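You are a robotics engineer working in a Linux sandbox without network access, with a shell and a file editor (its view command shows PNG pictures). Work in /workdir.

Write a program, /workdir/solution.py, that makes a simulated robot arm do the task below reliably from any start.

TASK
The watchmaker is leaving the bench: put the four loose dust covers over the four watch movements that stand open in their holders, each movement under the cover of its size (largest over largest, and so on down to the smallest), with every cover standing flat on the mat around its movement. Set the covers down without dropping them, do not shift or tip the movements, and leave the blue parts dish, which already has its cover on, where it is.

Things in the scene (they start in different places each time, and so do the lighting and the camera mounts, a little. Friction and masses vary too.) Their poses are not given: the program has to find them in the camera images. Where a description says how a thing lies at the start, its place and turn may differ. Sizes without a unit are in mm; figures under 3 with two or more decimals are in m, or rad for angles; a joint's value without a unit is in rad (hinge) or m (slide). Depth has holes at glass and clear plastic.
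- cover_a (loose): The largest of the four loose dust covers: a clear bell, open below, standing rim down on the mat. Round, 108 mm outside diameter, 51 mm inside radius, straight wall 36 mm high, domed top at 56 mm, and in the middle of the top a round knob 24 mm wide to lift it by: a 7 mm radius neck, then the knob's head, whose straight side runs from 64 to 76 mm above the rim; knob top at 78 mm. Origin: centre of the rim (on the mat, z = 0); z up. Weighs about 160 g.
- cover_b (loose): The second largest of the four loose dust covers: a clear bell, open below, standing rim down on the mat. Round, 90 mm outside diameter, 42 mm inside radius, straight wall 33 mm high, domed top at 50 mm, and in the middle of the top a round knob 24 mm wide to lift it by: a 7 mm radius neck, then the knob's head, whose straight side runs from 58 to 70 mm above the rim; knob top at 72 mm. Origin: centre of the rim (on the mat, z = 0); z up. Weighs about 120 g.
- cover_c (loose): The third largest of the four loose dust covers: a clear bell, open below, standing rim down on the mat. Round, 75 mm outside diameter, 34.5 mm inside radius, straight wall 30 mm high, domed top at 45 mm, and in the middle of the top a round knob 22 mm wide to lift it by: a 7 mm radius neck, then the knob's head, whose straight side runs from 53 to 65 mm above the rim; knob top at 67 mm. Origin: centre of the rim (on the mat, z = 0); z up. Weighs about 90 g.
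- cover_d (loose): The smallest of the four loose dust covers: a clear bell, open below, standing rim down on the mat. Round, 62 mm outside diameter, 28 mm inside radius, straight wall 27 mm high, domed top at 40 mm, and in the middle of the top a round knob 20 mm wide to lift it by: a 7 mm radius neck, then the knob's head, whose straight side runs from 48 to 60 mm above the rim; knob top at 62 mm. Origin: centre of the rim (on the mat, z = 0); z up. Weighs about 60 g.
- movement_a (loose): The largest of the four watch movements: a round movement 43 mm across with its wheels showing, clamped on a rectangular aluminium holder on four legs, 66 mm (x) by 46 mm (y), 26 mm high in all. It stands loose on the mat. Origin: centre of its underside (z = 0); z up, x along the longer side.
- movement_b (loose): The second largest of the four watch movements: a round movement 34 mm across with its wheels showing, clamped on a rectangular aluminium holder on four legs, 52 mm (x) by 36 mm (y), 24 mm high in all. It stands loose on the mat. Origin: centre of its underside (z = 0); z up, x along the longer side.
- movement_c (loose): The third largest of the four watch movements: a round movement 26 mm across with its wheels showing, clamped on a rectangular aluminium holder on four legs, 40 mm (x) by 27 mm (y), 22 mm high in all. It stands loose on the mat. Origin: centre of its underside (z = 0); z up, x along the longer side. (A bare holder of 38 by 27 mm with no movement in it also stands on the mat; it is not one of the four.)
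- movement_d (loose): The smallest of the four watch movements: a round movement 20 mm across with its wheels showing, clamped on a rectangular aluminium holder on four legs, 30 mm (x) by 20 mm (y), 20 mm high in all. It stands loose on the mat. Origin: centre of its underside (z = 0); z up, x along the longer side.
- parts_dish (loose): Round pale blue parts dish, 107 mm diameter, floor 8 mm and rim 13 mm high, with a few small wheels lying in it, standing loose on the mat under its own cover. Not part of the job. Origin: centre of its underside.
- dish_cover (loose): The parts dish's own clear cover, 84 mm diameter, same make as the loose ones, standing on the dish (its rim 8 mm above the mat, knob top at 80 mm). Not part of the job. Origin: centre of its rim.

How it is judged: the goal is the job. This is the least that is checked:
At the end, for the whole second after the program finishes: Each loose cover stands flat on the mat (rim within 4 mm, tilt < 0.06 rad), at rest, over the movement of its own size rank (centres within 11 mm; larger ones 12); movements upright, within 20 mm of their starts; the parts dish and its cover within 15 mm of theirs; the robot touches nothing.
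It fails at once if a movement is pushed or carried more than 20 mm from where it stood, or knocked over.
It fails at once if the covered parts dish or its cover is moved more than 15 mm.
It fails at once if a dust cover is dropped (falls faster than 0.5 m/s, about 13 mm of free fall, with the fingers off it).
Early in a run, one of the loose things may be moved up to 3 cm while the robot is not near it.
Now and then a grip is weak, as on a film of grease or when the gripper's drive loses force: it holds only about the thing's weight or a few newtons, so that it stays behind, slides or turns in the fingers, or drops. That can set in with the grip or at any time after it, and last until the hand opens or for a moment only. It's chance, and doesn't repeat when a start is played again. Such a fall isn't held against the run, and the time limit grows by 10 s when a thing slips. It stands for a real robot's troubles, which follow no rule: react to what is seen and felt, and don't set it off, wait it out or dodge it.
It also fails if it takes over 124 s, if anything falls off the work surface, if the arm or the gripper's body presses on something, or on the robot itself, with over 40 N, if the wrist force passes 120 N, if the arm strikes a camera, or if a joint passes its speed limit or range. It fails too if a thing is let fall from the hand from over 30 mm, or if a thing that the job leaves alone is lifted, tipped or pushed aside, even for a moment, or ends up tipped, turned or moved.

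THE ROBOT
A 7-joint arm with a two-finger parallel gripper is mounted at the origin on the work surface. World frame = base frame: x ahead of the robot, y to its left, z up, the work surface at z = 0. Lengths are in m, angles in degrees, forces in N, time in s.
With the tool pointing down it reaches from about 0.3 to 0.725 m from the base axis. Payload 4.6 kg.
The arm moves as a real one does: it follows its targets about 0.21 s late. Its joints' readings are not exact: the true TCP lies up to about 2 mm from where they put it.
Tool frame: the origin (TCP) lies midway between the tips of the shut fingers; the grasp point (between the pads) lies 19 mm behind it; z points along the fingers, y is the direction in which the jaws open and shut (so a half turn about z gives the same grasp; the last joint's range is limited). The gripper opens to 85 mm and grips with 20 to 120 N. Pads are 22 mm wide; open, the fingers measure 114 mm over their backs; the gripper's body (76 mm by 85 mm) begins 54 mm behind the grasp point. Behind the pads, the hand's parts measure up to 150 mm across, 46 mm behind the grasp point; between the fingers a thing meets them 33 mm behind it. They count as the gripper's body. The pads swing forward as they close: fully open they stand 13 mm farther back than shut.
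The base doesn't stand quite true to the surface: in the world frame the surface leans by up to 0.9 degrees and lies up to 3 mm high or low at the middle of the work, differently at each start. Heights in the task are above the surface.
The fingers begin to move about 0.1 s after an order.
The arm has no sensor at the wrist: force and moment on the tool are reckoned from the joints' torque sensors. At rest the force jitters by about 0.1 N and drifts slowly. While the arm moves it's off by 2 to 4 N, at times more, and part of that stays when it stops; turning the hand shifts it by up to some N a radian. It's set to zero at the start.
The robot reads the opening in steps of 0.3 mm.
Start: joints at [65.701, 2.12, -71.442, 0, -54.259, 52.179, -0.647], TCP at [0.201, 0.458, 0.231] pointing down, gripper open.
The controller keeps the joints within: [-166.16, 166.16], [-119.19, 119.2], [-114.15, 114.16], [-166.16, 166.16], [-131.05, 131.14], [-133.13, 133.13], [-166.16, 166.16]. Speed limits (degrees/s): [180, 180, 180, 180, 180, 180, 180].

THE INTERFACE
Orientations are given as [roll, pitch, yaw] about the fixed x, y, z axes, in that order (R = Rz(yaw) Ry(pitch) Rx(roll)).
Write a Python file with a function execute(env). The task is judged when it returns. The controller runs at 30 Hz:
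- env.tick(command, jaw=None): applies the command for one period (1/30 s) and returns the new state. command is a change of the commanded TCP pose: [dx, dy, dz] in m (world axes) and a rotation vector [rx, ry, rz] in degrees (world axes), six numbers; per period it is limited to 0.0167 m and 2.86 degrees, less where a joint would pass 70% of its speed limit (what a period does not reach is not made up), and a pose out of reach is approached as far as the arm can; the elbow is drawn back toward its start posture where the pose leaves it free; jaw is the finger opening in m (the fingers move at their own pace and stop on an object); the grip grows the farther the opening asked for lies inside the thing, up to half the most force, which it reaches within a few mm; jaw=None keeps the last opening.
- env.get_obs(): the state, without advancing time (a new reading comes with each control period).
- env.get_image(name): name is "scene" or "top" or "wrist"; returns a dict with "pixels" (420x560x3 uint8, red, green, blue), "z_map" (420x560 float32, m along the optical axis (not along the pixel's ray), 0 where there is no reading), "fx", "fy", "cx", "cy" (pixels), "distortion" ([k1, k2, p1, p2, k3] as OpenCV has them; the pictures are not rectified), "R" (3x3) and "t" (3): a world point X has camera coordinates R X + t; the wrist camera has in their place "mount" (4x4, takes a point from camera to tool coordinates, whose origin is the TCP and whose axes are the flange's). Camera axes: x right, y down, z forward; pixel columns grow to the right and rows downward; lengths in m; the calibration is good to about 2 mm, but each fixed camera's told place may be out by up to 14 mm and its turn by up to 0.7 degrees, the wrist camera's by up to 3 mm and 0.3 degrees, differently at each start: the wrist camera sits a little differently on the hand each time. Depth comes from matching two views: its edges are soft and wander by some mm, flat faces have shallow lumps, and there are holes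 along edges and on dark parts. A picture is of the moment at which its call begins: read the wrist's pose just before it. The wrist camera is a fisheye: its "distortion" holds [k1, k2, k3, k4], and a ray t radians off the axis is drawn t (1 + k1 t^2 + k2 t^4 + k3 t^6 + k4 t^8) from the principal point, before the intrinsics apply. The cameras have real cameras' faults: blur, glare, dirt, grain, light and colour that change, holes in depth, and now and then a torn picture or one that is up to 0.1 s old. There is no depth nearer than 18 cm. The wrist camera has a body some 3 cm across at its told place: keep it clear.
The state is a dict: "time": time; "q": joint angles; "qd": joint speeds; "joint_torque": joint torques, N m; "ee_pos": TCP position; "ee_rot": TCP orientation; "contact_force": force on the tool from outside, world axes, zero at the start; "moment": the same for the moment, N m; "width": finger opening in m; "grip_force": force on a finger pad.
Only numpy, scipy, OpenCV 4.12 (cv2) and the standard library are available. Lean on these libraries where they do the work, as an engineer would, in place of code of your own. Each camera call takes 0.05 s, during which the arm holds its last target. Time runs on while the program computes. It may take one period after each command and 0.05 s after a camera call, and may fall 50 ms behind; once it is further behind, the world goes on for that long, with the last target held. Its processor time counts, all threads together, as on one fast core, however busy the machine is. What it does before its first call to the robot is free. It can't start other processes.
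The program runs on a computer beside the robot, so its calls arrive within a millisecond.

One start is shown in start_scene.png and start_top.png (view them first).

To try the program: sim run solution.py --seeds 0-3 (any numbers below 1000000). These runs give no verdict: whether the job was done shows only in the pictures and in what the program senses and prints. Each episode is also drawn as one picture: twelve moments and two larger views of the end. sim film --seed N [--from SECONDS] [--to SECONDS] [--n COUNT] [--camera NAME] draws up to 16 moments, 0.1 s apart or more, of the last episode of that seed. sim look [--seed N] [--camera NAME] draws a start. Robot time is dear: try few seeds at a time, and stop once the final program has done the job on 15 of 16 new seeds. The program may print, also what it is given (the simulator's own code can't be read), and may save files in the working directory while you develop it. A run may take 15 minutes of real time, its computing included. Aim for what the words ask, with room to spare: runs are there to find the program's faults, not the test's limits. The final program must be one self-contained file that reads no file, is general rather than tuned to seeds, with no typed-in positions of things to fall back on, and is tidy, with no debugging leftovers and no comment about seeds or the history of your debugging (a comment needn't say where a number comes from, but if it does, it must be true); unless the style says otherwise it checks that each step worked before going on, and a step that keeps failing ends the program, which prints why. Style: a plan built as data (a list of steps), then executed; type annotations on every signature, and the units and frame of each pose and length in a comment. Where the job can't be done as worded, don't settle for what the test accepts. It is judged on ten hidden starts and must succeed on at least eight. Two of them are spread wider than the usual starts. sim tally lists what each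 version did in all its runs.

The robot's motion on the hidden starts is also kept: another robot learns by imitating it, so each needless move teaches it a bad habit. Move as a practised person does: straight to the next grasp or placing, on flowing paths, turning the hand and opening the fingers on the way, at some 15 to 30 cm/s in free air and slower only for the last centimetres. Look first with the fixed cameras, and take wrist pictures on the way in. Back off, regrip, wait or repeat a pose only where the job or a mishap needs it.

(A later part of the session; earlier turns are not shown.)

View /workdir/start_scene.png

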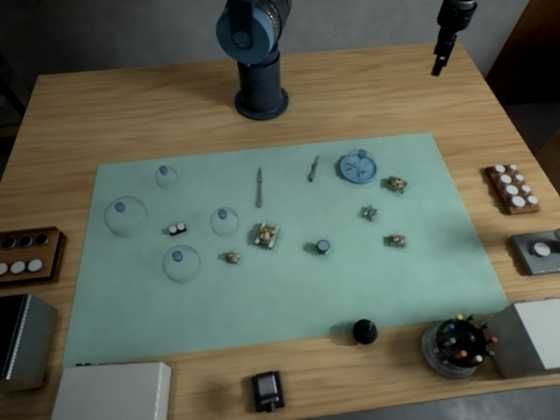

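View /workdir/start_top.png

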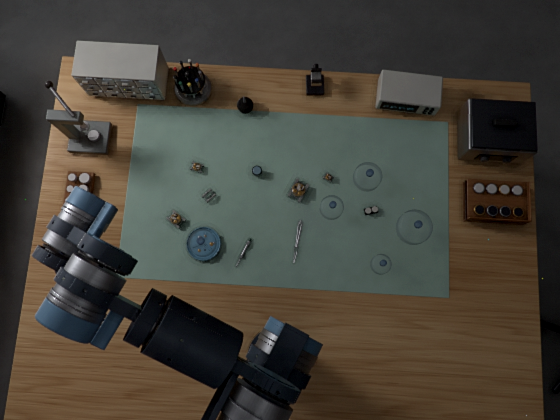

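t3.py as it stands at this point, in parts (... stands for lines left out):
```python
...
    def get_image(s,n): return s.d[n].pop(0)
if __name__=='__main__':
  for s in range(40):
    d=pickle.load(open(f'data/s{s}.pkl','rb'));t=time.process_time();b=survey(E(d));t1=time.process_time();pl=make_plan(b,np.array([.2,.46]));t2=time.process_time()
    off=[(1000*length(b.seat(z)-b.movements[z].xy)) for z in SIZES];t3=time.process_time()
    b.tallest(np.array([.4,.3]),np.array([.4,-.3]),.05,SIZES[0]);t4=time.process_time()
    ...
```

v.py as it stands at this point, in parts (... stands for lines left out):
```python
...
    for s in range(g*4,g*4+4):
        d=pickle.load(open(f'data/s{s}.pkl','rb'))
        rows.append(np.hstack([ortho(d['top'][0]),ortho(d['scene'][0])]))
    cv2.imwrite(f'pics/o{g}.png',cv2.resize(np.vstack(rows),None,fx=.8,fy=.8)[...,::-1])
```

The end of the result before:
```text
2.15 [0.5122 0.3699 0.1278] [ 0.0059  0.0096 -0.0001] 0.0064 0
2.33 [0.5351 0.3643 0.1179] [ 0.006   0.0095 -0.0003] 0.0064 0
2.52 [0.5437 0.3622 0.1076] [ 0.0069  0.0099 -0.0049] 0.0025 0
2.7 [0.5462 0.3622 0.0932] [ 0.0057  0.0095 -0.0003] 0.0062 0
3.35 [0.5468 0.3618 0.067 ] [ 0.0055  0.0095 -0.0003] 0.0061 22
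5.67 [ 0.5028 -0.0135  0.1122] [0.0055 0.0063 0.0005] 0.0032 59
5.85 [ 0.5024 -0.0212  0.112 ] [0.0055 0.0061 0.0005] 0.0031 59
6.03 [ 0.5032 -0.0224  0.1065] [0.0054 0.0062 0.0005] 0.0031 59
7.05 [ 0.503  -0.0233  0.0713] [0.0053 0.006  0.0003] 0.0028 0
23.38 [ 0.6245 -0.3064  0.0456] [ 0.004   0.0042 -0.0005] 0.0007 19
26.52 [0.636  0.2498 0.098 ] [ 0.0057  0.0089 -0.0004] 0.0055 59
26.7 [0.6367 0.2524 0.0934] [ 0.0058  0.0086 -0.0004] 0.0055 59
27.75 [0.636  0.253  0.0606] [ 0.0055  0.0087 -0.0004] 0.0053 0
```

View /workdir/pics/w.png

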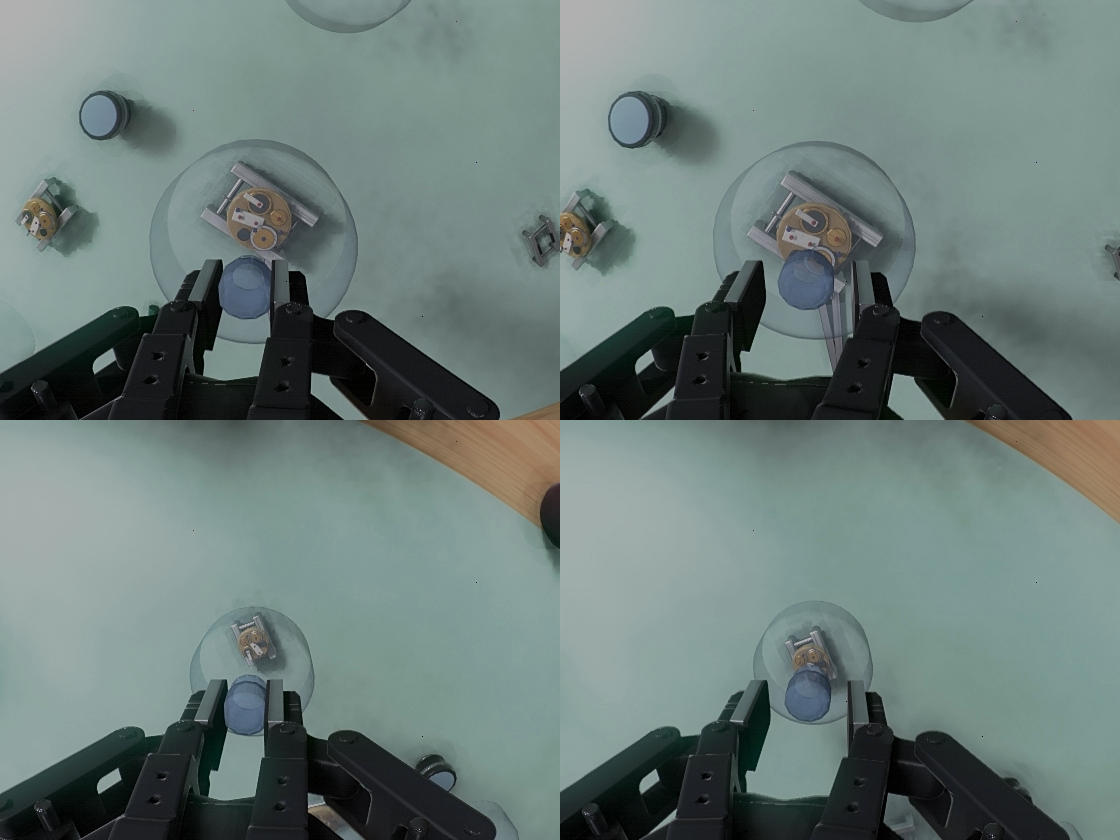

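```bash
cd /workdir; cp solution.py v1.py; cat > solution.py <<'E'
"""Put the four dust covers over the four watch movements, size by size.

The fixed cameras map the bench, a plan is built from the map, and the wrist camera refines
each cover and each movement on the way in.

Units: m, s, N, rad (degrees only toward the robot's interface). "xy" is a position in the
world frame. A "height" is measured up from the work surface, whose plane [a, b, c] is given
by world z = a x + b y + c. The "surface frame" is (world x, world y, height).
"""
from __future__ import annotations

from dataclasses import dataclass, field
from itertools import combinations, permutations
from typing import Any, Callable, Optional

import cv2
import numpy as np
from scipy import ndimage, optimize
from scipy.spatial.transform import Rotation

Array = np.ndarray
cv2.setNumThreads(1)


# ---------------------------------------------------------------- the things

@dataclass(frozen=True)
class Size:
    """A cover and its movement. Lengths in m; levels are above the thing's own underside."""
    name: str
    radius: float   # cover, outside
    wall: float     # top of the cover's straight wall
    dome: float     # top of the cover's dome
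    knob: float     # radius of the knob's head
    disc: float     # radius of the movement's brass disc
    height: float   # top of the movement

    @property
    def head(self) -> float:
        """Level (m) of the middle of the knob's head."""
        return self.dome + 0.014

    @property
    def top(self) -> float:
        """Level (m) of the top of the knob."""
        return self.dome + 0.022


SIZES = (Size("a", 0.0540, 0.036, 0.056, 0.012, 0.0215, 0.026),
         Size("b", 0.0450, 0.033, 0.050, 0.012, 0.0170, 0.024),
         Size("c", 0.0375, 0.030, 0.045, 0.011, 0.0130, 0.022),
         Size("d", 0.0310, 0.027, 0.040, 0.010, 0.0100, 0.020))
DISH_RADIUS, DISH_TOP = 0.054, 0.080    # m; the top is a height
PLAY = 0.010            # m between a centred cover's wall and its holder's corners
BITE = 0.009            # m that the fingertips reach past the middle of the knob's head

CLEARANCE = 0.020       # m kept above things that are passed over
BERTH = 0.018           # m more kept beside tall things that may have been moved since the mapping
HAND_RADIUS = 0.045     # m about the TCP that the half-open fingers take up
HAND_HOVER = 0.105      # m, least height of the empty hand's TCP while it travels
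RIM_HOVER = 0.048       # m, least height of a carried cover's rim
INNER_REACH = 0.33      # m from the base axis that paths keep to
CRUISE, CLIMB, LOWER, CREEP = 0.27, 0.20, 0.11, 0.010   # m/s
ACCELERATION = 0.8      # m/s^2
PERIOD = 1 / 30         # s
LOOK_PERIOD = 0.18      # s between wrist pictures
LOOK_RANGE = 0.17       # m from the goal at which wrist pictures begin
SEARCH = 0.055          # m about its expected place in which a thing is sought
TOUCH = 5.0             # N upward on the tool that mean contact
FIRM = 40.0             # N on a pad, below which a grip has gone slack
TRIES = 5               # attempts at one cover

UP = np.array([0.0, 0.0, 1.0])
YELLOW = np.float32([0.5, 0.5, -1.0])   # weights of log red, green, blue: brass > mat > knobs
GREY = np.float32([0.7, -1.0, 0.3])     # likewise: steel > mat


class Mishap(Exception):
    """A step did not work; the message says why."""


class Lost(Mishap):
    """A thing is not where it was expected."""


def length(vector: Array) -> float:
    """Euclidean length, in the vector's unit."""
    return float(np.linalg.norm(vector))


def capped(vector: Array, limit: float) -> Array:
    """The vector, shortened to the limit (in its own unit) if it is longer."""
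    return vector * min(1.0, limit / max(length(vector), 1e-12))


def swing(start: Array, end: Array) -> Rotation:
    """The least rotation that takes one direction to another."""
    return Rotation.align_vectors([end], [start])[0]


def off_segment(points: Array, start: Array, end: Array) -> Array:
    """Distance (m) of each xy in points from the straight line between two xy."""
    line = end - start
    share = np.clip((points - start) @ line / max(line @ line, 1e-12), 0, 1)
    return np.linalg.norm(points - start - share[..., None] * line, axis=-1)


def rings(profile: list[tuple[float, float]]) -> Array:
    """Points (n x 3, m, the thing's frame) of a round body given as (radius, level) pairs."""
    turn = np.linspace(0, 2 * np.pi, 32, endpoint=False)
    return np.vstack([np.c_[r * np.cos(turn), r * np.sin(turn), np.full(len(turn), z)] for r, z in profile])


def bell_shape(size: Size) -> Array:
    """Points (m) of a cover without its knob."""
    dome = [(size.radius * np.cos(a), size.wall + (size.dome - size.wall) * np.sin(a)) for a in np.linspace(0, 1.3, 5)]
    return rings([(size.radius, 0.0)] + dome)


def knob_shape(size: Size) -> Array:
    """Points (m) of a cover's knob."""
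    return rings([(0.007, size.dome), (size.knob, size.head - 0.006), (size.knob, size.head + 0.006)])


def disc_shape(size: Size) -> Array:
    """Points (m) of a movement's brass disc."""
    return rings([(size.disc, size.height - 0.003)])


# ---------------------------------------------------------------- pictures

@dataclass(frozen=True)
class Grid:
    """A level raster; the row index grows with world x and the column index with world y."""
    origin: Array           # xy of cell (0, 0), m
    step: float             # m per cell
    shape: tuple[int, int]

    @staticmethod
    def around(xy: Array, cells: int, step: float) -> Grid:
        """The square raster that reaches so many cells (of step m) to each side of xy."""
        return Grid(xy - cells * step, step, (2 * cells + 1, 2 * cells + 1))

    def xy(self, cells: Any) -> Array:
        """xy of (row, column) pairs."""
        return self.origin + self.step * np.asarray(cells)

    def peak(self, score: Array) -> Array:
        """xy of the highest score."""
        return self.xy(np.unravel_index(score.argmax(), score.shape))

    def distance(self, xy: Array) -> Array:
        """Distance (m) of each cell from xy."""
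        rows, columns = np.ogrid[:self.shape[0], :self.shape[1]]
        row, column = (xy - self.origin) / self.step
        return self.step * np.sqrt((rows - row) ** 2 + (columns - column) ** 2)


Feature = Callable[[Grid, float], Array]    # a map drawn on a grid that lies at a height (m)


class View:
    """A colour and depth picture, with its camera's pose in the surface frame."""

    def __init__(self, frame: dict[str, Any], tool: Optional[Array] = None) -> None:
        """tool: 4x4 pose of the TCP in the world frame (m), for wrist pictures only."""
        self.rgb, self.depth = frame["pixels"], frame["z_map"]
        self.holes = np.float32(self.depth == 0)
        self.matrix = np.array([[frame["fx"], 0, frame["cx"]], [0, frame["fy"], frame["cy"]], [0, 0, 1.0]])
        self.distortion = np.asarray(frame["distortion"], float)
        self.tool = tool
        if tool is None:
            self.lens = cv2
            self.world_pose = np.linalg.inv(np.vstack([np.c_[frame["R"], frame["t"]], [0, 0, 0, 1]]))
        else:
            self.lens = cv2.fisheye
            self.world_pose = tool @ frame["mount"]
        self.set_plane(np.zeros(3))

    def set_plane(self, plane: Array) -> None:
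        """Measure heights from this plane."""
        shear = np.eye(4)
        shear[2] -= [plane[0], plane[1], 0, plane[2]]
        self.plane, self.pose = plane, shear @ self.world_pose

    def find_surface(self, expected: Array) -> None:
        """Measure heights from the surface as the depth shows it; the expected plane stands in
        for what it doesn't show."""
        self.set_plane(expected)
        points = self.cloud(6).reshape(-1, 3)
        points = points[(np.abs(points[:, 2]) < 0.04) & (np.linalg.norm(points[:, :2], axis=1) < 0.8)]
        if len(points) < 150:
            return
        basis, steady_slope = np.c_[points[:, :2], np.ones(len(points))], np.diag([0.1, 0.1, 0.0])
        keep = np.ones(len(points), bool)
        for _ in range(5):
            change = np.linalg.solve(basis[keep].T @ basis[keep] + steady_slope, basis[keep].T @ points[keep, 2])
            miss = np.abs(basis @ change - points[:, 2])
            keep = miss <= 3 * np.median(miss)
        self.set_plane(expected + change)

    def cloud(self, stride: int) -> Array:
        """Surface-frame point (m) of every stride-th pixel; holes come to lie at the camera."""
        v, u = np.float32(np.mgrid[0:self.depth.shape[0]:stride, 0:self.depth.shape[1]:stride])
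        rays = self.lens.undistortPoints(np.dstack([u, v]).reshape(-1, 1, 2), self.matrix, self.distortion)
        points = np.dstack([rays.reshape(*u.shape, 2), np.ones_like(u)]) * self.depth[::stride, ::stride, None]
        return points @ self.pose[:3, :3].T + self.pose[:3, 3]

    def flatten(self, image: Array, grid: Grid, height: float) -> Array:
        """An image of this view redrawn on a grid that lies at the given height (m)."""
        cell_to_surface = np.array([[0, grid.step, grid.origin[0]], [grid.step, 0, grid.origin[1]],
                                    [0, 0, height], [0, 0, 1]])
        ray_to_cell = np.linalg.inv(np.linalg.inv(self.pose)[:3] @ cell_to_surface)
        maps = self.lens.initUndistortRectifyMap(self.matrix, self.distortion, ray_to_cell, np.eye(3),
                                                 grid.shape[::-1], cv2.CV_32FC1)
        return cv2.remap(image, *maps, cv2.INTER_LINEAR, borderMode=cv2.BORDER_REPLICATE)

    def hole_map(self, grid: Grid, height: float) -> Array:
        """Feature: 1 where depth is missing, as it is at the covers."""
        return self.flatten(self.holes, grid, height)

    def yellow_map(self, grid: Grid, height: float) -> Array:
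        """Feature: how yellow each cell is, whatever its brightness."""
        return np.log(self.flatten(self.rgb, grid, height) + np.float32(10)) @ YELLOW

    def blue_map(self, grid: Grid, height: float) -> Array:
        """Feature: how blue each cell is, whatever its brightness."""
        return -self.yellow_map(grid, height)

    def detail_map(self, grid: Grid, height: float) -> Array:
        """Log ratio of each cell's red, green and blue to those of its surroundings."""
        rgb = self.flatten(self.rgb, grid, height)
        return np.log((rgb + np.float32(10)) / (cv2.medianBlur(rgb, 41) + np.float32(10)))

    def project(self, points: Array, height: float) -> Array:
        """xy at which the camera's rays through surface-frame points cross a height (m)."""
        eye = self.pose[:3, 3]
        return eye[:2] + (points[..., :2] - eye[:2]) * (eye[2] - height) / (eye[2] - points[..., 2:])

    def shows(self, xy: Array, height: float) -> bool:
        """Whether the point at this xy and height (m) lies well inside a wrist picture and
        ahead of the fingers."""
        x, y, z, _ = np.linalg.solve(self.pose, [*xy, height, 1.0])     # camera frame, m
        tcp = self.tool[:3, 3]
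        crossing = self.project(np.array([*xy, height]), tcp[2] - self.plane @ [*tcp[:2], 1])
        return abs(x) < 0.7 * z and y > -0.5 * z and (crossing - tcp[:2]) @ self.tool[:2, 0] > 0.012

    def contrast(self, feature: Feature, shape: Array, places: Grid, band: float) -> Array:
        """For a shape standing at each cell of a square grid: by how much the feature is higher
        in a band (m wide) just inside its outline than in one just outside."""
        cells, step, height = places.shape[0] // 2, places.step, shape[:, 2].mean()
        centre = places.xy((cells, cells))
        outline = self.project(shape + [*centre, 0], height) - centre
        half = int((np.abs(outline).max() + band) / step) + 2
        fine = np.zeros((3 * (2 * half + 1),) * 2, np.uint8)    # the outline, drawn three times finer
        corners = np.round(16 * (3 * (outline[:, ::-1] / step + half) + 1)).astype(np.int32)
        cv2.fillConvexPoly(fine, cv2.convexHull(corners), 1, shift=4)
        inner, outer = (np.float32(side * (cv2.distanceTransform(side, cv2.DIST_L2, 3) <= 3 * band / step))
                        for side in (fine, 1 - fine))
        kernel = 9 * cv2.resize(inner / inner.sum() - outer / outer.sum(), (2 * half + 1,) * 2,
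                                interpolation=cv2.INTER_AREA)
        return cv2.matchTemplate(feature(Grid.around(centre, cells + half, step), height), kernel, cv2.TM_CCORR)

    def fit(self, feature: Feature, shape: Array, xy: Array, reach: float = 0.006, step: float = 0.0005,
            band: float = 0.003) -> tuple[Array, float]:
        """The best xy for a shape within reach (m) of the given xy, and its contrast there."""
        places = Grid.around(xy, round(reach / step), step)
        score = self.contrast(feature, shape, places, band)
        middle = ndimage.center_of_mass(np.maximum(score - score.max() + 0.05 * np.ptp(score) + 1e-6, 0))
        return places.xy(middle), float(score.max())


def best_apart(places: Grid, score: Array, others: list[Array]) -> Array:
    """xy of the highest score that is not at one of the other things' xy."""
    for xy in others:
        score = np.where(places.distance(xy) < 0.028, -1.0, score)
    return places.peak(score)


def spot_cover(view: View, size: Size, guess: Array, others: list[Array]) -> Optional[Array]:
    """xy of a cover near the guessed xy in a wrist picture: a blue knob amid a hole in the depth."""
    places = Grid.around(guess, round(SEARCH / 0.002), 0.002)
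    score = (view.contrast(view.hole_map, bell_shape(size), places, 0.008)
             + 5 * np.minimum(view.contrast(view.blue_map, knob_shape(size), places, 0.006), 0.15))
    xy, blueness = view.fit(view.blue_map, knob_shape(size), best_apart(places, score, others))
    clear = view.hole_map(Grid.around(xy, 5, 0.002), size.head).mean()
    return xy if blueness > 0.05 and clear > 0.85 else None


def spot_movement(view: View, size: Size, guess: Array, others: list[Array]) -> Optional[Array]:
    """xy of a movement near the guessed xy in a wrist picture: a brass disc of its size."""
    places = Grid.around(guess, round(SEARCH / 0.0015), 0.0015)
    score = view.contrast(view.yellow_map, disc_shape(size), places, 0.006)
    xy, brassiness = view.fit(view.yellow_map, disc_shape(size), best_apart(places, score, others))
    return xy if brassiness > 0.06 else None


@dataclass(frozen=True)
class Stance:
    """A cover's pose, in the frame that its user names."""
    head: Array     # middle of the knob's head, m
    axis: Array     # unit vector from the rim to the knob

    def moved(self, pose: Array) -> Stance:
        """The same pose in the frame that a 4x4 transform (m) leads to."""
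        return Stance(pose[:3, :3] @ self.head + pose[:3, 3], pose[:3, :3] @ self.axis)


def match_stance(view: View, size: Size, stance: Stance) -> tuple[Array, Array, float]:
    """Fit knob and bell separately, at a surface-frame stance's height and lean. Gives the xy of
    the head according to each, and the bell's contrast (0 if no knob is seen)."""
    turn = swing(UP, stance.axis)
    knob, bell = (turn.apply(shape(size) - size.head * UP) + stance.head[2] * UP for shape in (knob_shape, bell_shape))
    by_knob, blueness = view.fit(view.blue_map, knob, stance.head[:2], 0.010)
    by_bell, outline = view.fit(view.hole_map, bell, by_knob, 0.016, 0.001)
    return by_knob, by_bell, outline * (blueness > 0.05)


def fit_stance(view: View, size: Size, guess: Stance, rises: Array) -> Optional[Stance]:
    """Surface-frame stance of a cover that may lean and lie higher than guessed by one of the
    rises (m). The bell's apparent size tells the height, and its shift from the knob the lean."""
    best, best_outline, axis = None, 0.3, guess.axis
    for rise in rises:
        height = guess.head[2] + rise
        head = np.array([*view.project(guess.head, height), height])
        for _ in range(2):
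            by_knob, by_bell, outline = match_stance(view, size, Stance(head, axis))
            lean = capped(axis[:2] + (by_knob - by_bell) / (size.head - 0.020), 0.7)
            head, axis = np.array([*by_knob, height]), np.array([*lean, np.sqrt(1 - lean @ lean)])
        if outline > best_outline:
            best, best_outline = Stance(head, axis), outline
    return best


# ---------------------------------------------------------------- mapping with the fixed cameras

BENCH = Grid(np.array([0.10, -0.70]), 0.002, (370, 700))    # the arm's reach ahead of its base
MIDDLE = np.s_[70:-50, 80:-80]                              # the cells of it that are mostly mat


def fixed_view(env: Any, name: str) -> View:
    """A fixed camera's view: the median of three pictures, against grain and tears."""
    frames = [env.get_image(name) for _ in range(3)]
    median = {}
    for key in ("pixels", "z_map"):
        a, b, c = (frame[key] for frame in frames)
        median[key] = np.clip(c, np.minimum(a, b), np.maximum(a, b))
    view = View({**frames[0], **median})
    view.find_surface(np.zeros(3))
    return view


def disc_mean(image: Array, radius: float) -> Array:
    """Mean of a bench map over a disc of this radius (m) about each cell."""
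    inside = Grid.around(np.zeros(2), int(radius / BENCH.step), BENCH.step).distance(np.zeros(2)) <= radius
    return cv2.filter2D(np.float32(image), -1, np.float32(inside / inside.sum()))


class Survey:
    """The bench as the scene and the top camera show it together. All that it gives is "as
    mapped": out by up to some 2 cm, but by much the same for things near each other."""

    def __init__(self, env: Any) -> None:
        self.views = [fixed_view(env, "scene"), fixed_view(env, "top")]
        self.align()
        self.height, self.yellow = self.relief_and_colour()
        reach = BENCH.distance(np.zeros(2))
        outside = (reach < 0.22) | (reach > 0.81)
        outside[:15] = outside[:, :20] = outside[:, -20:] = True
        blobs, _ = ndimage.label((self.height > 0.008) | outside)
        furniture = np.isin(blobs, np.unique(blobs[outside]))
        self.free = ~ndimage.binary_dilation(furniture, iterations=6)   # cells where things are sought
        guess = BENCH.peak(self.free * disc_mean(-self.yellow, 0.050))
        shape = rings([(DISH_RADIUS, 0.0), (DISH_RADIUS, 0.013)])
        self.dish = max((view.fit(view.blue_map, shape, guess, 0.020, 0.001, 0.006) for view in self.views),
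                        key=lambda found: found[1])[0]                  # xy
        self.free &= BENCH.distance(self.dish) > DISH_RADIUS + 0.006

    def align(self) -> None:
        """Shift the two cameras' poses by half their disagreement each."""
        scene, top = (cv2.GaussianBlur(np.minimum(np.abs(view.detail_map(BENCH, 0.015)).mean(axis=2), 0.4),
                                       (0, 0), 1.5)[MIDDLE] for view in self.views)
        agreement = cv2.matchTemplate(top, scene[30:-30, 30:-30], cv2.TM_CCOEFF_NORMED)
        shift = Grid.around(np.zeros(2), 30, BENCH.step).peak(agreement)
        self.views[0].pose[:2, 3] += shift / 2
        self.views[1].pose[:2, 3] -= shift / 2

    def relief_and_colour(self) -> tuple[Array, Array]:
        """Bench maps of the height (m) and of how much yellower than the mat each cell is."""
        heights = weights = yellows = sights = 0.0
        for view, trust in zip(self.views, (1.0, 0.05)):    # the top camera's depth is much the noisier
            height = np.float32(view.cloud(1)[..., 2]) * (1 - view.holes)
            unhidden = view.flatten(np.float32(cv2.dilate(height, np.ones((9, 9))) < 0.12), BENCH, 0.015)
            heights += trust * unhidden * view.flatten(height, BENCH, 0.015)
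            weights += trust * unhidden * (1 - view.hole_map(BENCH, 0.015))
            yellow = view.yellow_map(BENCH, 0.020)
            yellows += unhidden * (yellow - np.median(yellow[MIDDLE][::4, ::4]))
            sights += unhidden
        return cv2.blur(heights, (3, 3)) / (cv2.blur(weights, (3, 3)) + 2e-3), yellows / (sights + 1e-3)

    def movements(self, count: int) -> list[Array]:
        """xy of so many raised brass things, the bulkiest first."""
        raised = np.clip((self.height - 0.004) / 0.008, 0, 1)
        score = self.free * disc_mean(raised * np.clip(self.yellow, -1, 1), 0.008)
        found = []
        for _ in range(count):
            if score.max() < 0.04:
                raise Mishap(f"only {len(found)} of {count} movements are seen")
            xy = BENCH.peak(score)
            for _ in range(3):
                mass = np.clip(self.height - 0.004, 0, 0.03) * (BENCH.distance(xy) < 0.026)
                xy = BENCH.xy(ndimage.center_of_mass(mass))
            found.append((float(mass.sum()), xy))
            score[BENCH.distance(xy) < 0.042] = 0
        return [xy for _, xy in sorted(found, key=lambda entry: -entry[0])]

    def covers(self) -> list[Array]:
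        """xy of the covers, the largest first: holes in the depth with their outline and a knob."""
        holes: list[Array] = []
        for view in self.views:
            missing = np.uint8(view.hole_map(BENCH, 0.025) > 0.5)
            width = self.free * BENCH.step * cv2.distanceTransform(missing, cv2.DIST_L2, 5)
            for _ in range(12):
                if width.max() < 0.02:
                    break
                xy = BENCH.peak(width)
                width[BENCH.distance(xy) < 0.055] = 0
                if all(length(xy - known) > 0.025 for known in holes):
                    holes.append(xy)
        if len(holes) < len(SIZES):
            raise Mishap(f"only {len(holes)} covers are seen")
        scores, places = np.zeros((len(SIZES), len(holes))), np.zeros((len(SIZES), len(holes), 2))
        for i, j in np.ndindex(scores.shape):
            bells = [v.fit(v.hole_map, bell_shape(SIZES[i]), holes[j], 0.016, 0.002, 0.006) for v in self.views]
            places[i, j] = max(bells, key=lambda found: found[1])[0]
            knobs = [v.fit(v.blue_map, knob_shape(SIZES[i]), places[i, j], 0.010, 0.002, 0.008) for v in self.views]
            scores[i, j] = sum(bell[1] + 2 * knob[1] for bell, knob in zip(bells, knobs))
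        return list(places[optimize.linear_sum_assignment(scores, maximize=True)])

    def clutter(self, known: list[tuple[Array, float]]) -> Array:
        """Surface-frame points (m) of what stands about, outside the known (xy, radius in m)."""
        scene = self.views[0]
        cloud = scene.cloud(1)
        level = cv2.medianBlur(np.float32(cloud[..., 2]) * (1 - scene.holes), 3)
        solid = (level > 0.007) & (level < 0.18) & (level > 0.5 * cv2.dilate(level, np.ones((5, 5))))
        points = cloud[solid & (scene.depth > 0)]
        reach = np.linalg.norm(points[:, :2], axis=1)
        points = points[(reach > 0.22) & (reach < 0.82)]
        for xy, radius in known:
            points = points[np.linalg.norm(points[:, :2] - xy, axis=1) > radius]
        return points

    def tools(self, known: list[tuple[Array, float]]) -> Array:
        """xy of points on long, narrow things too flat for the depth, outside the known (xy,
        radius in m): both cameras see them at the same place on the surface."""
        scene, top = (view.detail_map(BENCH, 0.002) for view in self.views)
        marked = np.minimum(np.abs(scene.mean(axis=2)), np.abs(top.mean(axis=2))) > 0.2
        marked |= cv2.GaussianBlur((scene + top) @ GREY / 2, (0, 0), 1.0) > 0.04
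        marked &= self.free
        for xy, radius in known:
            marked &= BENCH.distance(xy) > radius
        blobs, _ = ndimage.label(marked, np.ones((3, 3)))
        found = [np.zeros((0, 2))]
        for cells in ndimage.value_indices(blobs, ignore_value=0).values():
            points = BENCH.xy(np.transpose(cells))
            narrow, long = sorted(cv2.minAreaRect(np.float32(points))[1])
            if long > 0.05 and 0.003 < narrow < 0.02:
                found.append(points)
        return np.vstack(found)


# ---------------------------------------------------------------- what is known of the bench

@dataclass(eq=False)
class Thing:
    """A cover or a movement."""
    mapped: Array                       # xy as mapped
    xy: Array                           # best estimate
    sighting: Optional[Array] = None    # last wrist sighting: xy and the surface's world z there, m
    measured: bool = False              # xy has been confirmed by the wrist camera
    handled: bool = False               # a cover that has been in the fingers, and so may lean
    placed: bool = False                # a cover that stands over its movement
    nudge: Array = field(default_factory=lambda: np.zeros(2))   # of a cover's seat, by feel; world x, y, m


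class Bench:
    """The map of the bench, kept up to date by the wrist camera."""

    def __init__(self, survey: Survey) -> None:
        self.covers = {size: Thing(xy, xy) for size, xy in zip(SIZES, survey.covers())}
        self.movements = {size: Thing(xy, xy) for size, xy in zip(SIZES, survey.movements(len(SIZES)))}
        known = [(survey.dish, DISH_RADIUS + 0.005)]
        known += [(cover.xy, size.radius + 0.005) for size, cover in self.covers.items()]
        known += [(movement.xy, size.radius - PLAY + 0.002) for size, movement in self.movements.items()]
        self.dish, self.tools = survey.dish, survey.tools(known)    # xy as mapped
        self.clutter = survey.clutter([(xy, radius + 0.003) for xy, radius in known])
        self.plane = np.zeros(3)
        self.errors: dict[Thing, Array] = {}    # first confirmed xy less the mapped one, m

    def ground(self, xy: Array) -> float:
        """World z (m) of the surface at xy."""
        return float(self.plane @ [*xy, 1])

    def map_error(self, xy: Array) -> Array:
        """What to add (world x and y, m) to mapped positions near xy. Things whose error is
        unlike the others' have been moved, and are left out."""
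        if not self.errors:
            return np.zeros(2)
        errors = np.array(list(self.errors.values()))
        nearness = np.array([(length(thing.mapped - xy) + 0.05) ** -2 for thing in self.errors])
        usual = np.median([*errors, np.zeros(2)] if len(errors) == 2 else errors, axis=0)
        weight = nearness * (np.linalg.norm(errors - usual, axis=1) < 0.012)
        return weight @ errors / weight.sum() if weight.any() else usual

    def note(self, thing: Thing, xy: Array, plane: Array) -> bool:
        """Take in a wrist sighting. As a picture may be late or torn, it counts (True) only
        when it agrees with the one before."""
        before, thing.sighting = thing.sighting, np.array([*xy, plane @ [*xy, 1]])
        if before is None or length(before[:2] - xy) > 0.0025 or abs(before[2] - thing.sighting[2]) > 0.001:
            return False
        thing.xy, thing.measured, self.plane = xy, True, plane
        self.errors.setdefault(thing, xy - thing.mapped)
        for other in [*self.covers.values(), *self.movements.values()]:
            if not other.measured:
                other.xy = other.mapped + self.map_error(other.mapped)
        return True

    def tallest(self, start: Array, end: Array, radius: float, but: Size) -> float:
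        """Height (m) of the tallest thing, but for one cover, that a disc of this radius (m)
        passes over between two xy."""
        error = self.map_error(start)
        things = [(self.dish + error, DISH_RADIUS + BERTH / 2, DISH_TOP)]
        things += [(cover.xy, size.radius + BERTH * (not cover.placed), size.top)
                   for size, cover in self.covers.items() if size != but]
        things += [(movement.xy, size.radius - PLAY, size.height) for size, movement in self.movements.items()]
        tops = [top for xy, extent, top in things if off_segment(xy, start, end) < radius + extent]
        near = off_segment(self.clutter[:, :2] + error, start, end) < radius
        return float(max([*tops, self.clutter[near, 2].max(initial=0.0)]))

    def tool_gap(self, size: Size) -> float:
        """Room (m) between a centred cover and the nearest flat tool; negative if they overlap."""
        home = self.movements[size].xy
        return float(np.linalg.norm(self.tools + self.map_error(home) - home, axis=1).min(initial=1.0) - size.radius)

    def obstacles(self, size: Size) -> Array:
        """Rows of (x, y, radius), world frame, m, that a cover's seat should keep clear of. A tool
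        that reaches too far under the rim to be avoided is not among them."""
        home = self.movements[size].xy
        error = self.map_error(home)
        points = np.vstack([self.clutter[:, :2]] + [self.tools] * (self.tool_gap(size) > -0.006)) + error
        points = points[np.linalg.norm(points - home, axis=1) < size.radius + 0.04]
        return np.vstack([np.c_[points, np.zeros(len(points))], [*(self.dish + error), DISH_RADIUS]]
                         + [[*cover.xy, other.radius] for other, cover in self.covers.items() if other != size])

    def seat(self, size: Size) -> Array:
        """xy for a cover: centred on its movement, unless a neighbour leaves less room outside
        than there is inside. Then the room is shared, also with covers still to come."""
        home = self.movements[size].xy
        sizes = [size] + [s for s in SIZES if s != size and not self.covers[s].placed
                          and length(self.movements[s].xy - home) < size.radius + s.radius + 2 * PLAY]
        homes, obstacles = np.array([self.movements[s].xy for s in sizes]), [self.obstacles(s) for s in sizes]

        def crowding(offsets: Array) -> float:
            """Sum of squares (mm^2) of the covers' offsets (mm) and of the room lacking outside."""
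            seats = homes + offsets.reshape(-1, 2) / 1000
            gaps = [room(xy, s.radius, near) for s, xy, near in zip(sizes, seats, obstacles)]
            gaps += [length(seats[i] - seats[j]) - sizes[i].radius - sizes[j].radius
                     for i, j in combinations(range(len(sizes)), 2)]
            return float(offsets @ offsets + np.sum((1000 * np.maximum(PLAY - np.array(gaps), 0)) ** 2))

        offset = optimize.minimize(crowding, np.zeros(homes.size), tol=0.05, options={"maxiter": 8}).x[:2] / 1000
        return home + capped(capped(offset, 0.9 * PLAY) + self.covers[size].nudge, PLAY)


def room(xy: Array, radius: float, obstacles: Array) -> float:
    """Least gap (m) between a disc at xy and obstacles given as rows of (x, y, radius) in m."""
    return float((np.linalg.norm(obstacles[:, :2] - xy, axis=1) - obstacles[:, 2]).min() - radius)


# ---------------------------------------------------------------- the arm

def upright(yaw: float) -> Rotation:
    """The tool's orientation when it points straight down, with its x axis at this yaw (rad)."""
    return Rotation.from_euler("xyz", [np.pi, 0.0, yaw])


def azimuth(xy: Array) -> float:
    """Direction (rad) of xy from the base axis."""
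    return float(np.arctan2(xy[1], xy[0]))


def round_the_base(start: Array, end: Array) -> Array:
    """xy to head for between two xy: the end, unless the straight way passes too near the base."""
    inner = min(INNER_REACH, length(end) - 0.002)
    if off_segment(np.zeros(2), start, end) > min(inner, length(start) - 0.002):
        return end
    heading = azimuth(-start) - np.sign(azimuth(end) - azimuth(start)) * np.arcsin(min(1.0, inner / length(start)))
    return start + length(end - start) * np.array([np.cos(heading), np.sin(heading)])


class Arm:
    """Steers the TCP smoothly toward a goal that may change at any time. The tool points
    down and turns with the base, so that the wrist camera is on the outer side."""

    def __init__(self, env: Any) -> None:
        self.env = env
        self.state = env.get_obs()
        self.target = self.position.copy()      # commanded TCP, world frame, m
        self.velocity = np.zeros(3)             # of the target, world frame, m/s
        self.attitude = Rotation.from_matrix(self.pose[:3, :3])     # commanded, world frame
        self.tilt = Rotation.identity()         # wanted turn away from upright, about the tool's axes
        self.jaw: Optional[float] = None        # commanded opening, m
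        self.looked = -1.0                      # time of the last wrist picture, s
        self.held_up = False                    # by a picture, since the last command

    @property
    def position(self) -> Array:
        """The TCP in the world frame, m."""
        return np.asarray(self.state["ee_pos"], float)

    @property
    def pose(self) -> Array:
        """4x4 pose of the tool in the world frame, m."""
        pose = np.eye(4)
        pose[:3, :3] = Rotation.from_euler("xyz", self.state["ee_rot"], degrees=True).as_matrix()
        pose[:3, 3] = self.position
        return pose

    @property
    def wrench(self) -> Array:
        """Force (N) and moment about the TCP (N m) on the tool, world axes."""
        return np.r_[self.state["contact_force"], self.state["moment"]]

    @property
    def time(self) -> float:
        """Seconds since the start."""
        return float(self.state["time"])

    def steer(self, xy: Array, z: float, speed: float = CRUISE, vertical: float = CLIMB) -> None:
        """One control period toward world xy and z (m), within level and vertical speeds (m/s)."""
        span = PERIOD * (1.7 if self.held_up else 1.0)
        way = np.array([*xy, z]) - self.target
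        for axes, limit in ((slice(0, 2), speed), (slice(2, 3), vertical)):
            wanted = capped(way[axes] / (2 * span), min(limit, np.sqrt(1.4 * ACCELERATION * length(way[axes]))))
            self.velocity[axes] += capped(wanted - self.velocity[axes], ACCELERATION * span)
        self.send(capped(self.velocity * span, 0.016))

    def send(self, move: Array) -> None:
        """Command a move (world frame, m), and the turn that goes with it."""
        self.target += move
        wanted = upright(azimuth(self.target[:2])) * self.tilt
        turn = (wanted * self.attitude.inv()).as_rotvec(degrees=True)
        turn = np.r_[capped(turn[:2], 1.0), capped(turn[2:], 2.6)]
        self.attitude = Rotation.from_rotvec(turn, degrees=True) * self.attitude
        self.state, self.held_up = self.env.tick([*move, *turn], self.jaw), False

    def halt_at(self, z: float) -> None:
        """Stop a descent at once, with the target at this world z (m)."""
        self.velocity[:] = 0
        self.send(capped((z - self.target[2]) * UP, 0.016))

    def look_is_due(self) -> bool:
        """Whether it is time for another wrist picture."""
        return self.time - self.looked >= LOOK_PERIOD

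    def look(self, plane: Array) -> View:
        """A wrist picture of a surface that is expected in this plane."""
        self.state = self.env.get_obs()
        view = View(self.env.get_image("wrist"), self.pose)
        view.find_surface(plane)
        self.looked, self.held_up = self.time, True
        return view


# ---------------------------------------------------------------- the steps

class Job:
    """The steps of the plan. Each checks its own result and raises Mishap if it failed."""

    def __init__(self, arm: Arm, bench: Bench) -> None:
        self.arm, self.bench = arm, bench
        self.found = Stance(np.zeros(3), UP)    # the cover about to be gripped, world frame
        self.load: Optional[Stance] = None      # the cover in the fingers, tool frame
        self.doubt = 0.0                        # m by which its height in the hand may be out
        self.seat = np.zeros(2)                 # xy at which it is to stand
        self.propped: set[str] = set()          # covers whose rim rests on something flat

    def sight(self, view: View, things: dict[Size, Thing], size: Size) -> bool:
        """Look for one of the covers or movements in a wrist picture; True if it is confirmed."""
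        bench, thing = self.bench, things[size]
        if not view.shows(thing.xy, size.height):
            return False
        others = [other.xy for other in things.values() if other is not thing]
        spot = spot_cover if things is bench.covers else spot_movement
        xy = spot(view, size, thing.xy, others + [bench.dish + bench.map_error(bench.dish)])
        return xy is not None and bench.note(thing, xy, view.plane)

    def travel(self, size: Size, goal: Array, hang: float, radius: float, hover: float) -> None:
        """One control period on the way to an xy with a load that hangs so far (m) below the TCP
        and has this radius (m); it keeps above the hover height (m) and clear of all things."""
        arm, bench = self.arm, self.bench
        here, heading = arm.position[:2], round_the_base(arm.target[:2], goal)
        height = max(hover, bench.tallest(here, goal, radius + min(0.015, length(goal - here)), size) + CLEARANCE)
        next_up = bench.tallest(here, here + capped(heading - here, 0.06), radius, size)
        clear = arm.position[2] - hang - bench.ground(here) > min(max(hover - 0.035, next_up - 0.005), height - 0.010)
        z = bench.ground(arm.target[:2]) + hang + height
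        glide = (arm.target[2] - z) / (length(goal - arm.target[:2]) / CRUISE + 0.1)
        arm.steer(heading, z, CRUISE if clear else 0.0, CLIMB if glide < 0 else float(np.clip(glide, 0.03, CLIMB)))

    def reach(self, size: Size) -> None:
        """Bring the open hand to just above the cover, and confirm where it stands."""
        arm, bench, cover = self.arm, self.bench, self.bench.covers[size]
        cover.sighting, confirmed = None, False
        deadline = arm.time + length(cover.xy - arm.position[:2]) / CRUISE + 3.5
        while not (confirmed and length(cover.xy - arm.position[:2]) < (0.004 if cover.handled else 0.030)):
            if arm.time > deadline:
                raise Lost("the cover is not where it was expected")
            if arm.position[2] - bench.ground(arm.position[:2]) > DISH_TOP:
                arm.jaw, arm.tilt = 2 * size.knob + 0.022, Rotation.identity()
            self.travel(size, cover.xy, 0.0, HAND_RADIUS, HAND_HOVER + CLEARANCE * cover.handled)
            if length(cover.xy - arm.position[:2]) < LOOK_RANGE and arm.look_is_due():
                view = arm.look(bench.plane)
                confirmed = self.sight(view, bench.covers, size)
        stance = Stance(np.array([*cover.xy, size.head]), UP)
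        if cover.handled:
            stance = self.inspect(view, size, stance)
        self.found = Stance(stance.head + bench.ground(cover.xy) * UP, stance.axis)

    def inspect(self, view: View, size: Size, flat: Stance) -> Stance:
        """Surface-frame stance of a cover after a mishap, given the one it would have if flat."""
        by_knob, by_bell, outline = match_stance(view, size, flat)
        if outline > 0.3 and length(by_knob - by_bell) < 0.0025:
            movement = self.bench.movements[size]
            self.bench.covers[size].placed = movement.measured and length(by_knob - movement.xy) < 0.7 * PLAY
            return flat
        return fit_stance(view, size, flat, np.arange(0.0, 0.031, 0.003)) or flat

    def straddle(self, size: Size) -> None:
        """Go down along the cover's axis until the knob is between the pads."""
        arm, bench, cover = self.arm, self.bench, self.bench.covers[size]
        axis, forces, deadline = self.found.axis, [], arm.time + 4.0
        arm.tilt = swing(-UP, upright(azimuth(cover.xy)).inv().apply(axis))
        while True:
            tips = self.found.head - BITE * axis
            above = arm.position[2] - tips[2]
            miss = length(tips + axis * above / axis[2] - arm.position)
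            if miss < 0.002 and above < 0.0025:
                return
            forces.append(arm.wrench[2])
            if forces[-1] - np.median(forces[-15:]) > 1.6 * TOUCH:
                arm.halt_at(arm.position[2] + 0.005)
                raise Mishap("the fingers met something on the way down")
            if arm.time > deadline:
                raise Mishap("the arm does not get to the knob")
            aligned = miss < 0.008 + 0.5 * max(above - 0.030, 0.0) and arm.pose[:3, 2] @ axis < -0.995
            goal = tips + axis * (arm.target[2] - tips[2]) / axis[2]
            arm.steer(goal[:2], tips[2] + (0.0 if aligned else 0.030), vertical=LOWER / (1 + cover.handled))
            if not cover.handled and above > 0.025 and arm.look_is_due():
                self.sight(arm.look(bench.plane), bench.covers, size)
                self.found = Stance(np.array([*cover.xy, bench.ground(cover.xy) + size.head]), UP)

    def grip(self, size: Size) -> None:
        """Close the fingers on the knob, and measure where it sits between them."""
        arm = self.arm
        arm.jaw, deadline = 2 * size.knob - 0.008, arm.time + 1.0
        while arm.time < deadline and not (arm.state["grip_force"] > 15 and arm.state["width"] < 2 * size.knob + 0.003):
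            arm.steer(arm.target[:2], arm.target[2])
        self.check_hold(size)
        self.load = self.found.moved(np.linalg.inv(arm.pose))
        self.doubt = 0.002 if self.found.axis[2] > 0.999 else 0.005
        self.watch_load(arm.look(self.bench.plane), size, just_gripped=True)

    def check_hold(self, size: Size) -> None:
        """Follow the held cover on the map, and raise Mishap if it isn't in the fingers."""
        arm, cover = self.arm, self.bench.covers[size]
        cover.handled = True
        if abs(arm.state["width"] - 2 * size.knob) > 0.0045:
            self.load = None
            raise Mishap("the knob is not between the fingers")
        cover.xy = arm.position[:2]

    def watch_load(self, view: View, size: Size, just_gripped: bool = False) -> None:
        """Measure the held cover's place in the hand. If it has slid or turned, the hand tilts
        so as to hold it level."""
        surface = view.plane
        view.set_plane(np.zeros(3))
        stance = self.load.moved(view.tool)
        by_knob, by_bell, outline = match_stance(view, size, stance)
        if just_gripped and outline > 0:
            stance = Stance(np.array([*by_knob, stance.head[2]]), stance.axis)
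        elif outline > 0 and (length(by_knob - stance.head[:2]) > 0.002 or length(by_knob - by_bell) > 0.003):
            shifted = fit_stance(view, size, Stance(np.array([*by_knob, stance.head[2]]), stance.axis),
                                 np.arange(-0.012, 0.007, 0.003))
            if shifted:
                stance, self.doubt = shifted, 0.005
                print("SHIFT", round(self.arm.time, 2), stance.moved(np.linalg.inv(view.tool)))
        view.set_plane(surface)
        stance = stance.moved(np.linalg.inv(view.tool))
        axis = stance.axis * [1, 0, 1]      # the pads don't let it lean along tool y
        self.load = Stance(stance.head, axis / length(axis))
        self.arm.tilt = swing(self.load.axis, -UP)

    def landing(self, size: Size) -> Array:
        """The TCP (world frame, m) at which the held cover stands on its seat."""
        rim = (upright(azimuth(self.seat)) * self.arm.tilt).apply(self.load.head - size.head * self.load.axis)
        return np.array([*self.seat, self.bench.ground(self.seat)]) - rim

    def review(self, size: Size) -> bool:
        """Take a wrist picture to update the held cover's place and its seat; True if its
        movement is confirmed."""
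        bench = self.bench
        view = self.arm.look(bench.plane)
        self.watch_load(view, size)
        confirmed = self.sight(view, bench.movements, size)
        for other, movement in bench.movements.items():
            if other != size and not bench.covers[other].placed and length(movement.xy - self.seat) < 0.12:
                self.sight(view, bench.movements, other)
        self.seat = bench.seat(size)
        return confirmed

    def carry(self, size: Size) -> None:
        """Lift the cover and take it to just above its movement."""
        arm, bench = self.arm, self.bench
        bench.movements[size].sighting, confirmed = None, False
        self.seat = bench.seat(size)
        deadline = arm.time + length(self.seat - arm.position[:2]) / CRUISE + 4.5
        while True:
            landing = self.landing(size)
            distance = length(landing[:2] - arm.position[:2])
            if confirmed and distance < 0.020:
                return
            if arm.time > deadline:
                raise Lost("the movement is not where it was expected")
            self.travel(size, landing[:2], landing[2] - bench.ground(self.seat), size.radius, RIM_HOVER)
            self.check_hold(size)
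            if (distance < LOOK_RANGE or arm.state["grip_force"] < FIRM) and arm.look_is_due():
                confirmed = self.review(size)

    def set_down(self, size: Size) -> None:
        """Lower the cover around its movement until the mat is felt. A slack grip slides instead
        of pressing, so the descent also ends a little below where the mat is known to be."""
        arm, bench = self.arm, self.bench
        wrenches, deadline = [], arm.time + 7.0
        while True:
            landing = self.landing(size)
            rim = arm.position[2] - landing[2]      # height, m
            wrenches.append(arm.wrench)
            touch = wrenches[-1] - np.median(wrenches[-15:], axis=0)
            if touch[2] > TOUCH or rim < -self.doubt:
                break
            if arm.time > deadline:
                raise Mishap("the arm does not get to the seat")
            crowded = room(self.seat, size.radius, bench.obstacles(size)) < PLAY
            neighbours = bench.tallest(self.seat, self.seat, size.radius, size)
            if length(landing[:2] - arm.position[:2]) > 0.002 + 0.6 * max(rim - neighbours - 0.008, 0.0) + 0.002 * (rim < 0.015):
                arm.steer(landing[:2], arm.target[2])
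            elif arm.target[2] - landing[2] > self.doubt + 0.001:
                speed = CLIMB if rim > 0.07 else LOWER / 2 if crowded else LOWER
                arm.steer(landing[:2], landing[2] + self.doubt, vertical=speed)
            else:
                arm.steer(landing[:2], landing[2] - 0.012, vertical=CREEP)
            self.check_hold(size)
            if rim > 0.033 and arm.look_is_due():
                self.review(size)
        arm.halt_at(max(arm.position[2] + 0.0003, landing[2] - self.doubt / 2))
        print("TOUCH", round(arm.time, 2), round(rim, 4), ((self.seat - bench.movements[size].xy) * 1000).round(1), touch.round(1), round(bench.tool_gap(size), 3))
        if rim > self.doubt + 0.003:
            self.give_way(size, touch)
            raise Mishap(f"the cover met something {1000 * rim:.0f} mm above the mat")
        if rim > self.doubt + 0.0005 or (rim > 0.001 and bench.tool_gap(size) < 0):
            self.propped.add(size.name)

    def give_way(self, size: Size, touch: Array) -> None:
        """Move the seat after the rim met something with this wrench (N, N m, world axes): back
        toward the movement if that was its own holder, else away from the contact."""
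        depth = self.load.head[2] + size.head   # of the rim below the TCP, m
        side = np.array([-touch[4] - depth * touch[0], touch[3] - depth * touch[1]])
        side /= max(length(side), 1e-9)
        on_holder = (self.seat - self.bench.movements[size].xy) @ side < -PLAY / 2
        self.bench.covers[size].nudge += side * (0.0025 if on_holder else -0.004)

    def release(self, size: Size) -> None:
        """Let go, rise off the knob, and see that the cover stands around its movement."""
        arm, bench, cover = self.arm, self.bench, self.bench.covers[size]
        arm.jaw, self.load, deadline = 2 * size.knob + 0.014, None, arm.time + 1.5
        while arm.state["width"] < 2 * size.knob + 0.004:
            if arm.time > deadline:
                raise Mishap("the fingers do not open")
            arm.steer(arm.target[:2], arm.target[2])
        ground, deadline = bench.ground(self.seat), arm.time + 1.2
        while arm.time < deadline:
            arm.steer(arm.target[:2], ground + HAND_HOVER)
            if arm.position[2] - ground > size.head and arm.look_is_due():
                xy = spot_cover(arm.look(bench.plane), size, self.seat, [])
                miss = np.inf if xy is None else length(xy - bench.movements[size].xy)
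                if miss < PLAY + 0.001:
                    cover.xy, cover.placed = xy, True
                    print(f"{arm.time:.1f} s: cover {size.name} is on, {1000 * miss:.1f} mm off centre")
                    return
        raise Mishap("the cover is not seen around its movement")

    def withdraw(self, size: Size) -> None:
        """Come to rest clear above the cover."""
        arm = self.arm
        z, deadline = self.bench.ground(arm.target[:2]) + size.top + 2 * CLEARANCE, arm.time + 2.0
        while arm.position[2] < z - 0.003:
            if arm.time > deadline:
                raise Mishap("the hand does not rise")
            arm.steer(arm.target[:2], z)

    def search(self, size: Size) -> None:
        """Draw back out of the scene camera's way and map a lost thing anew: the movement if its
        cover is in the fingers, else the cover."""
        arm, bench = self.arm, self.bench
        aside, deadline = capped(arm.position[:2], INNER_REACH + 0.02), arm.time + 4.0
        while length(arm.position - [*aside, 0.22]) > 0.005 and arm.time < deadline:
            arm.steer(aside, 0.22, CRUISE if arm.position[2] > 0.17 else 0.0)
        survey = Survey(arm.env)
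        if self.load:
            uncovered = [s for s in SIZES if not bench.covers[s].placed]
            thing, xy = bench.movements[size], survey.movements(len(uncovered))[uncovered.index(size)]
        else:
            thing, xy = bench.covers[size], survey.covers()[SIZES.index(size)]
        bench.errors.pop(thing, None)
        thing.mapped, thing.xy, thing.measured = xy, xy + bench.map_error(xy), False


# ---------------------------------------------------------------- the plan

@dataclass(frozen=True)
class Step:
    """One entry of the plan: a method of Job, and the size that it is done for."""
    action: Callable[[Job, Size], None]
    size: Size


def order_cost(order: tuple[Size, ...], bench: Bench, start: Array) -> float:
    """Empty-handed way (m) from the start xy through the covers in this order, plus penalties."""
    standing = {size: cover.xy for size, cover in bench.covers.items()}
    cost = 0.0
    for size in order:
        source, home = standing.pop(size), bench.movements[size].xy
        cost += length(source - start)
        for other, xy in standing.items():
            if off_segment(xy, source, home) < size.radius + other.radius + BERTH:
                cost += 0.15    # has to be lifted over another cover
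            in_the_way = order.index(other) > order.index(size) or other.radius > size.radius
            if in_the_way and length(xy - home) < size.radius + other.radius + 2 * PLAY:
                cost += 1.0     # is seated close to a loose cover, or to a taller one that crowds the fingers
        standing[size] = start = home
    return cost


def make_plan(bench: Bench, start: Array) -> list[Step]:
    """The steps of the whole job, for a TCP that starts at this xy."""
    order = min(permutations(SIZES), key=lambda sizes: order_cost(sizes, bench, start))
    actions = (Job.reach, Job.straddle, Job.grip, Job.carry, Job.set_down, Job.release)
    return [Step(action, size) for size in order for action in actions] + [Step(Job.withdraw, order[-1])]


def run_plan(plan: list[Step], job: Job) -> None:
    """Carry out the steps. After a mishap, go back to where that cover's steps can start again."""
    index, failures = 0, dict.fromkeys(SIZES, 0)
    while index < len(plan):
        step = plan[index]
        try:
            if step.action is Job.withdraw or not job.bench.covers[step.size].placed:
                step.action(job, step.size)
            index += 1
        except Mishap as mishap:
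            print(f"{job.arm.time:.1f} s: cover {step.size.name}, {step.action.__name__}: {mishap}")
            failures[step.size] += 1
            if failures[step.size] == TRIES:
                raise Mishap(f"cover {step.size.name} failed {TRIES} times, last because {mishap}") from mishap
            index = plan.index(Step(Job.carry if job.load else Job.reach, step.size))
            if isinstance(mishap, Lost):
                plan.insert(index, Step(Job.search, step.size))


def map_bench(env: Any) -> Bench:
    """The first map of the bench, tried anew if the pictures don't show everything."""
    for _ in range(TRIES):
        try:
            return Bench(Survey(env))
        except Mishap as mishap:
            print(f"mapping: {mishap}")
    raise Mishap("the bench could not be mapped")


def execute(env: Any) -> None:
    """Map the bench, build the plan and carry it out."""
    try:
        bench, arm = map_bench(env), Arm(env)
        bench.plane = arm.look(bench.plane).plane
        job = Job(arm, bench)
        run_plan(make_plan(bench, arm.position[:2]), job)
    except Mishap as mishap:
        print(f"stopped: {mishap}")
        return
    print(f"all four covers are on after {arm.time:.1f} s")
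    for name in sorted(job.propped):
        print(f"but cover {name} is not quite flat: its rim rests on something that lies beside the movement")
E
cat > t3.py <<'E'
import pickle,time,sys,glob
from solution import *
class E:
    def __init__(s,d): s.d={k:list(v) for k,v in d.items() if k!='obs'}
    def get_image(s,n): return s.d[n].pop(0)
if __name__=='__main__':
  T=[]
  for s in range(40):
    d=pickle.load(open(f'data/s{s}.pkl','rb'));t=time.process_time();sv=Survey(E(d));b=Bench(sv);t1=time.process_time();pl=make_plan(b,np.array([.2,.46]))
    off=[(1000*length(b.seat(z)-b.movements[z].xy)) for z in SIZES]
    raised = np.clip((sv.height - 0.004) / 0.008, 0, 1);sc=sv.free * disc_mean(raised * np.clip(sv.yellow, -1, 1), 0.008)
    lo=min(sc[BENCH.distance(m.xy)<.02].max() for m in b.movements.values())
    ms=[(np.clip(sv.height - 0.004, 0, 0.03) * (BENCH.distance(m.xy) < 0.026)).sum() for m in b.movements.values()]
    for m in b.movements.values(): sc[BENCH.distance(m.xy)<.042]=0
    print(s,'%.2f'%(t1-t),'%.2f/%.2f'%(lo,sc.max()),np.round(ms,1),np.round(off,1),'tool %.0f'%(1000*min(b.tool_gap(z) for z in SIZES)),BENCH.peak(sc).round(2) if sc.max()>.06 else '')
    v=sv.views[1];im=v.flatten(v.rgb,BENCH,.01)[...,::-1].copy()
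    for P,c in((b.clutter[:,:2],(0,0,255)),(b.tools,(255,0,255))):
        ij=np.round((P-BENCH.origin)/.002).astype(int);k=(ij>=0).all(1)&(ij<BENCH.shape).all(1);im[ij[k,0],ij[k,1]]=c
    for xy,r,col in [(b.covers[z].xy,z.radius,(255,0,0)) for z in SIZES]+[(b.movements[z].xy,z.radius,(0,255,255)) for z in SIZES]+[(b.dish,.054,(0,255,0))]:
        cv2.circle(im,tuple(int(round(q)) for q in ((xy-BENCH.origin)/.002)[::-1]),int(r/.002),col,1)
    im=im[60:340,50:650].copy();cv2.putText(im,str(s),(20,30),0,1,(255,255,255),2);T.append(im)
  for g in range(2):
    t=T[g*21:g*21+21]
    while len(t)%3:t.append(t[0]*0)
    cv2.imwrite(f'pics/o{g}.png',np.vstack([np.hstack(t[i:i+3]) for i in range(0,len(t),3)]))
E
python3 -c "import scipy,numpy;print(scipy.__version__,numpy.__version__)"; OMP_NUM_THREADS=1 OPENBLAS_NUM_THREADS=1 python3 t3.py
```

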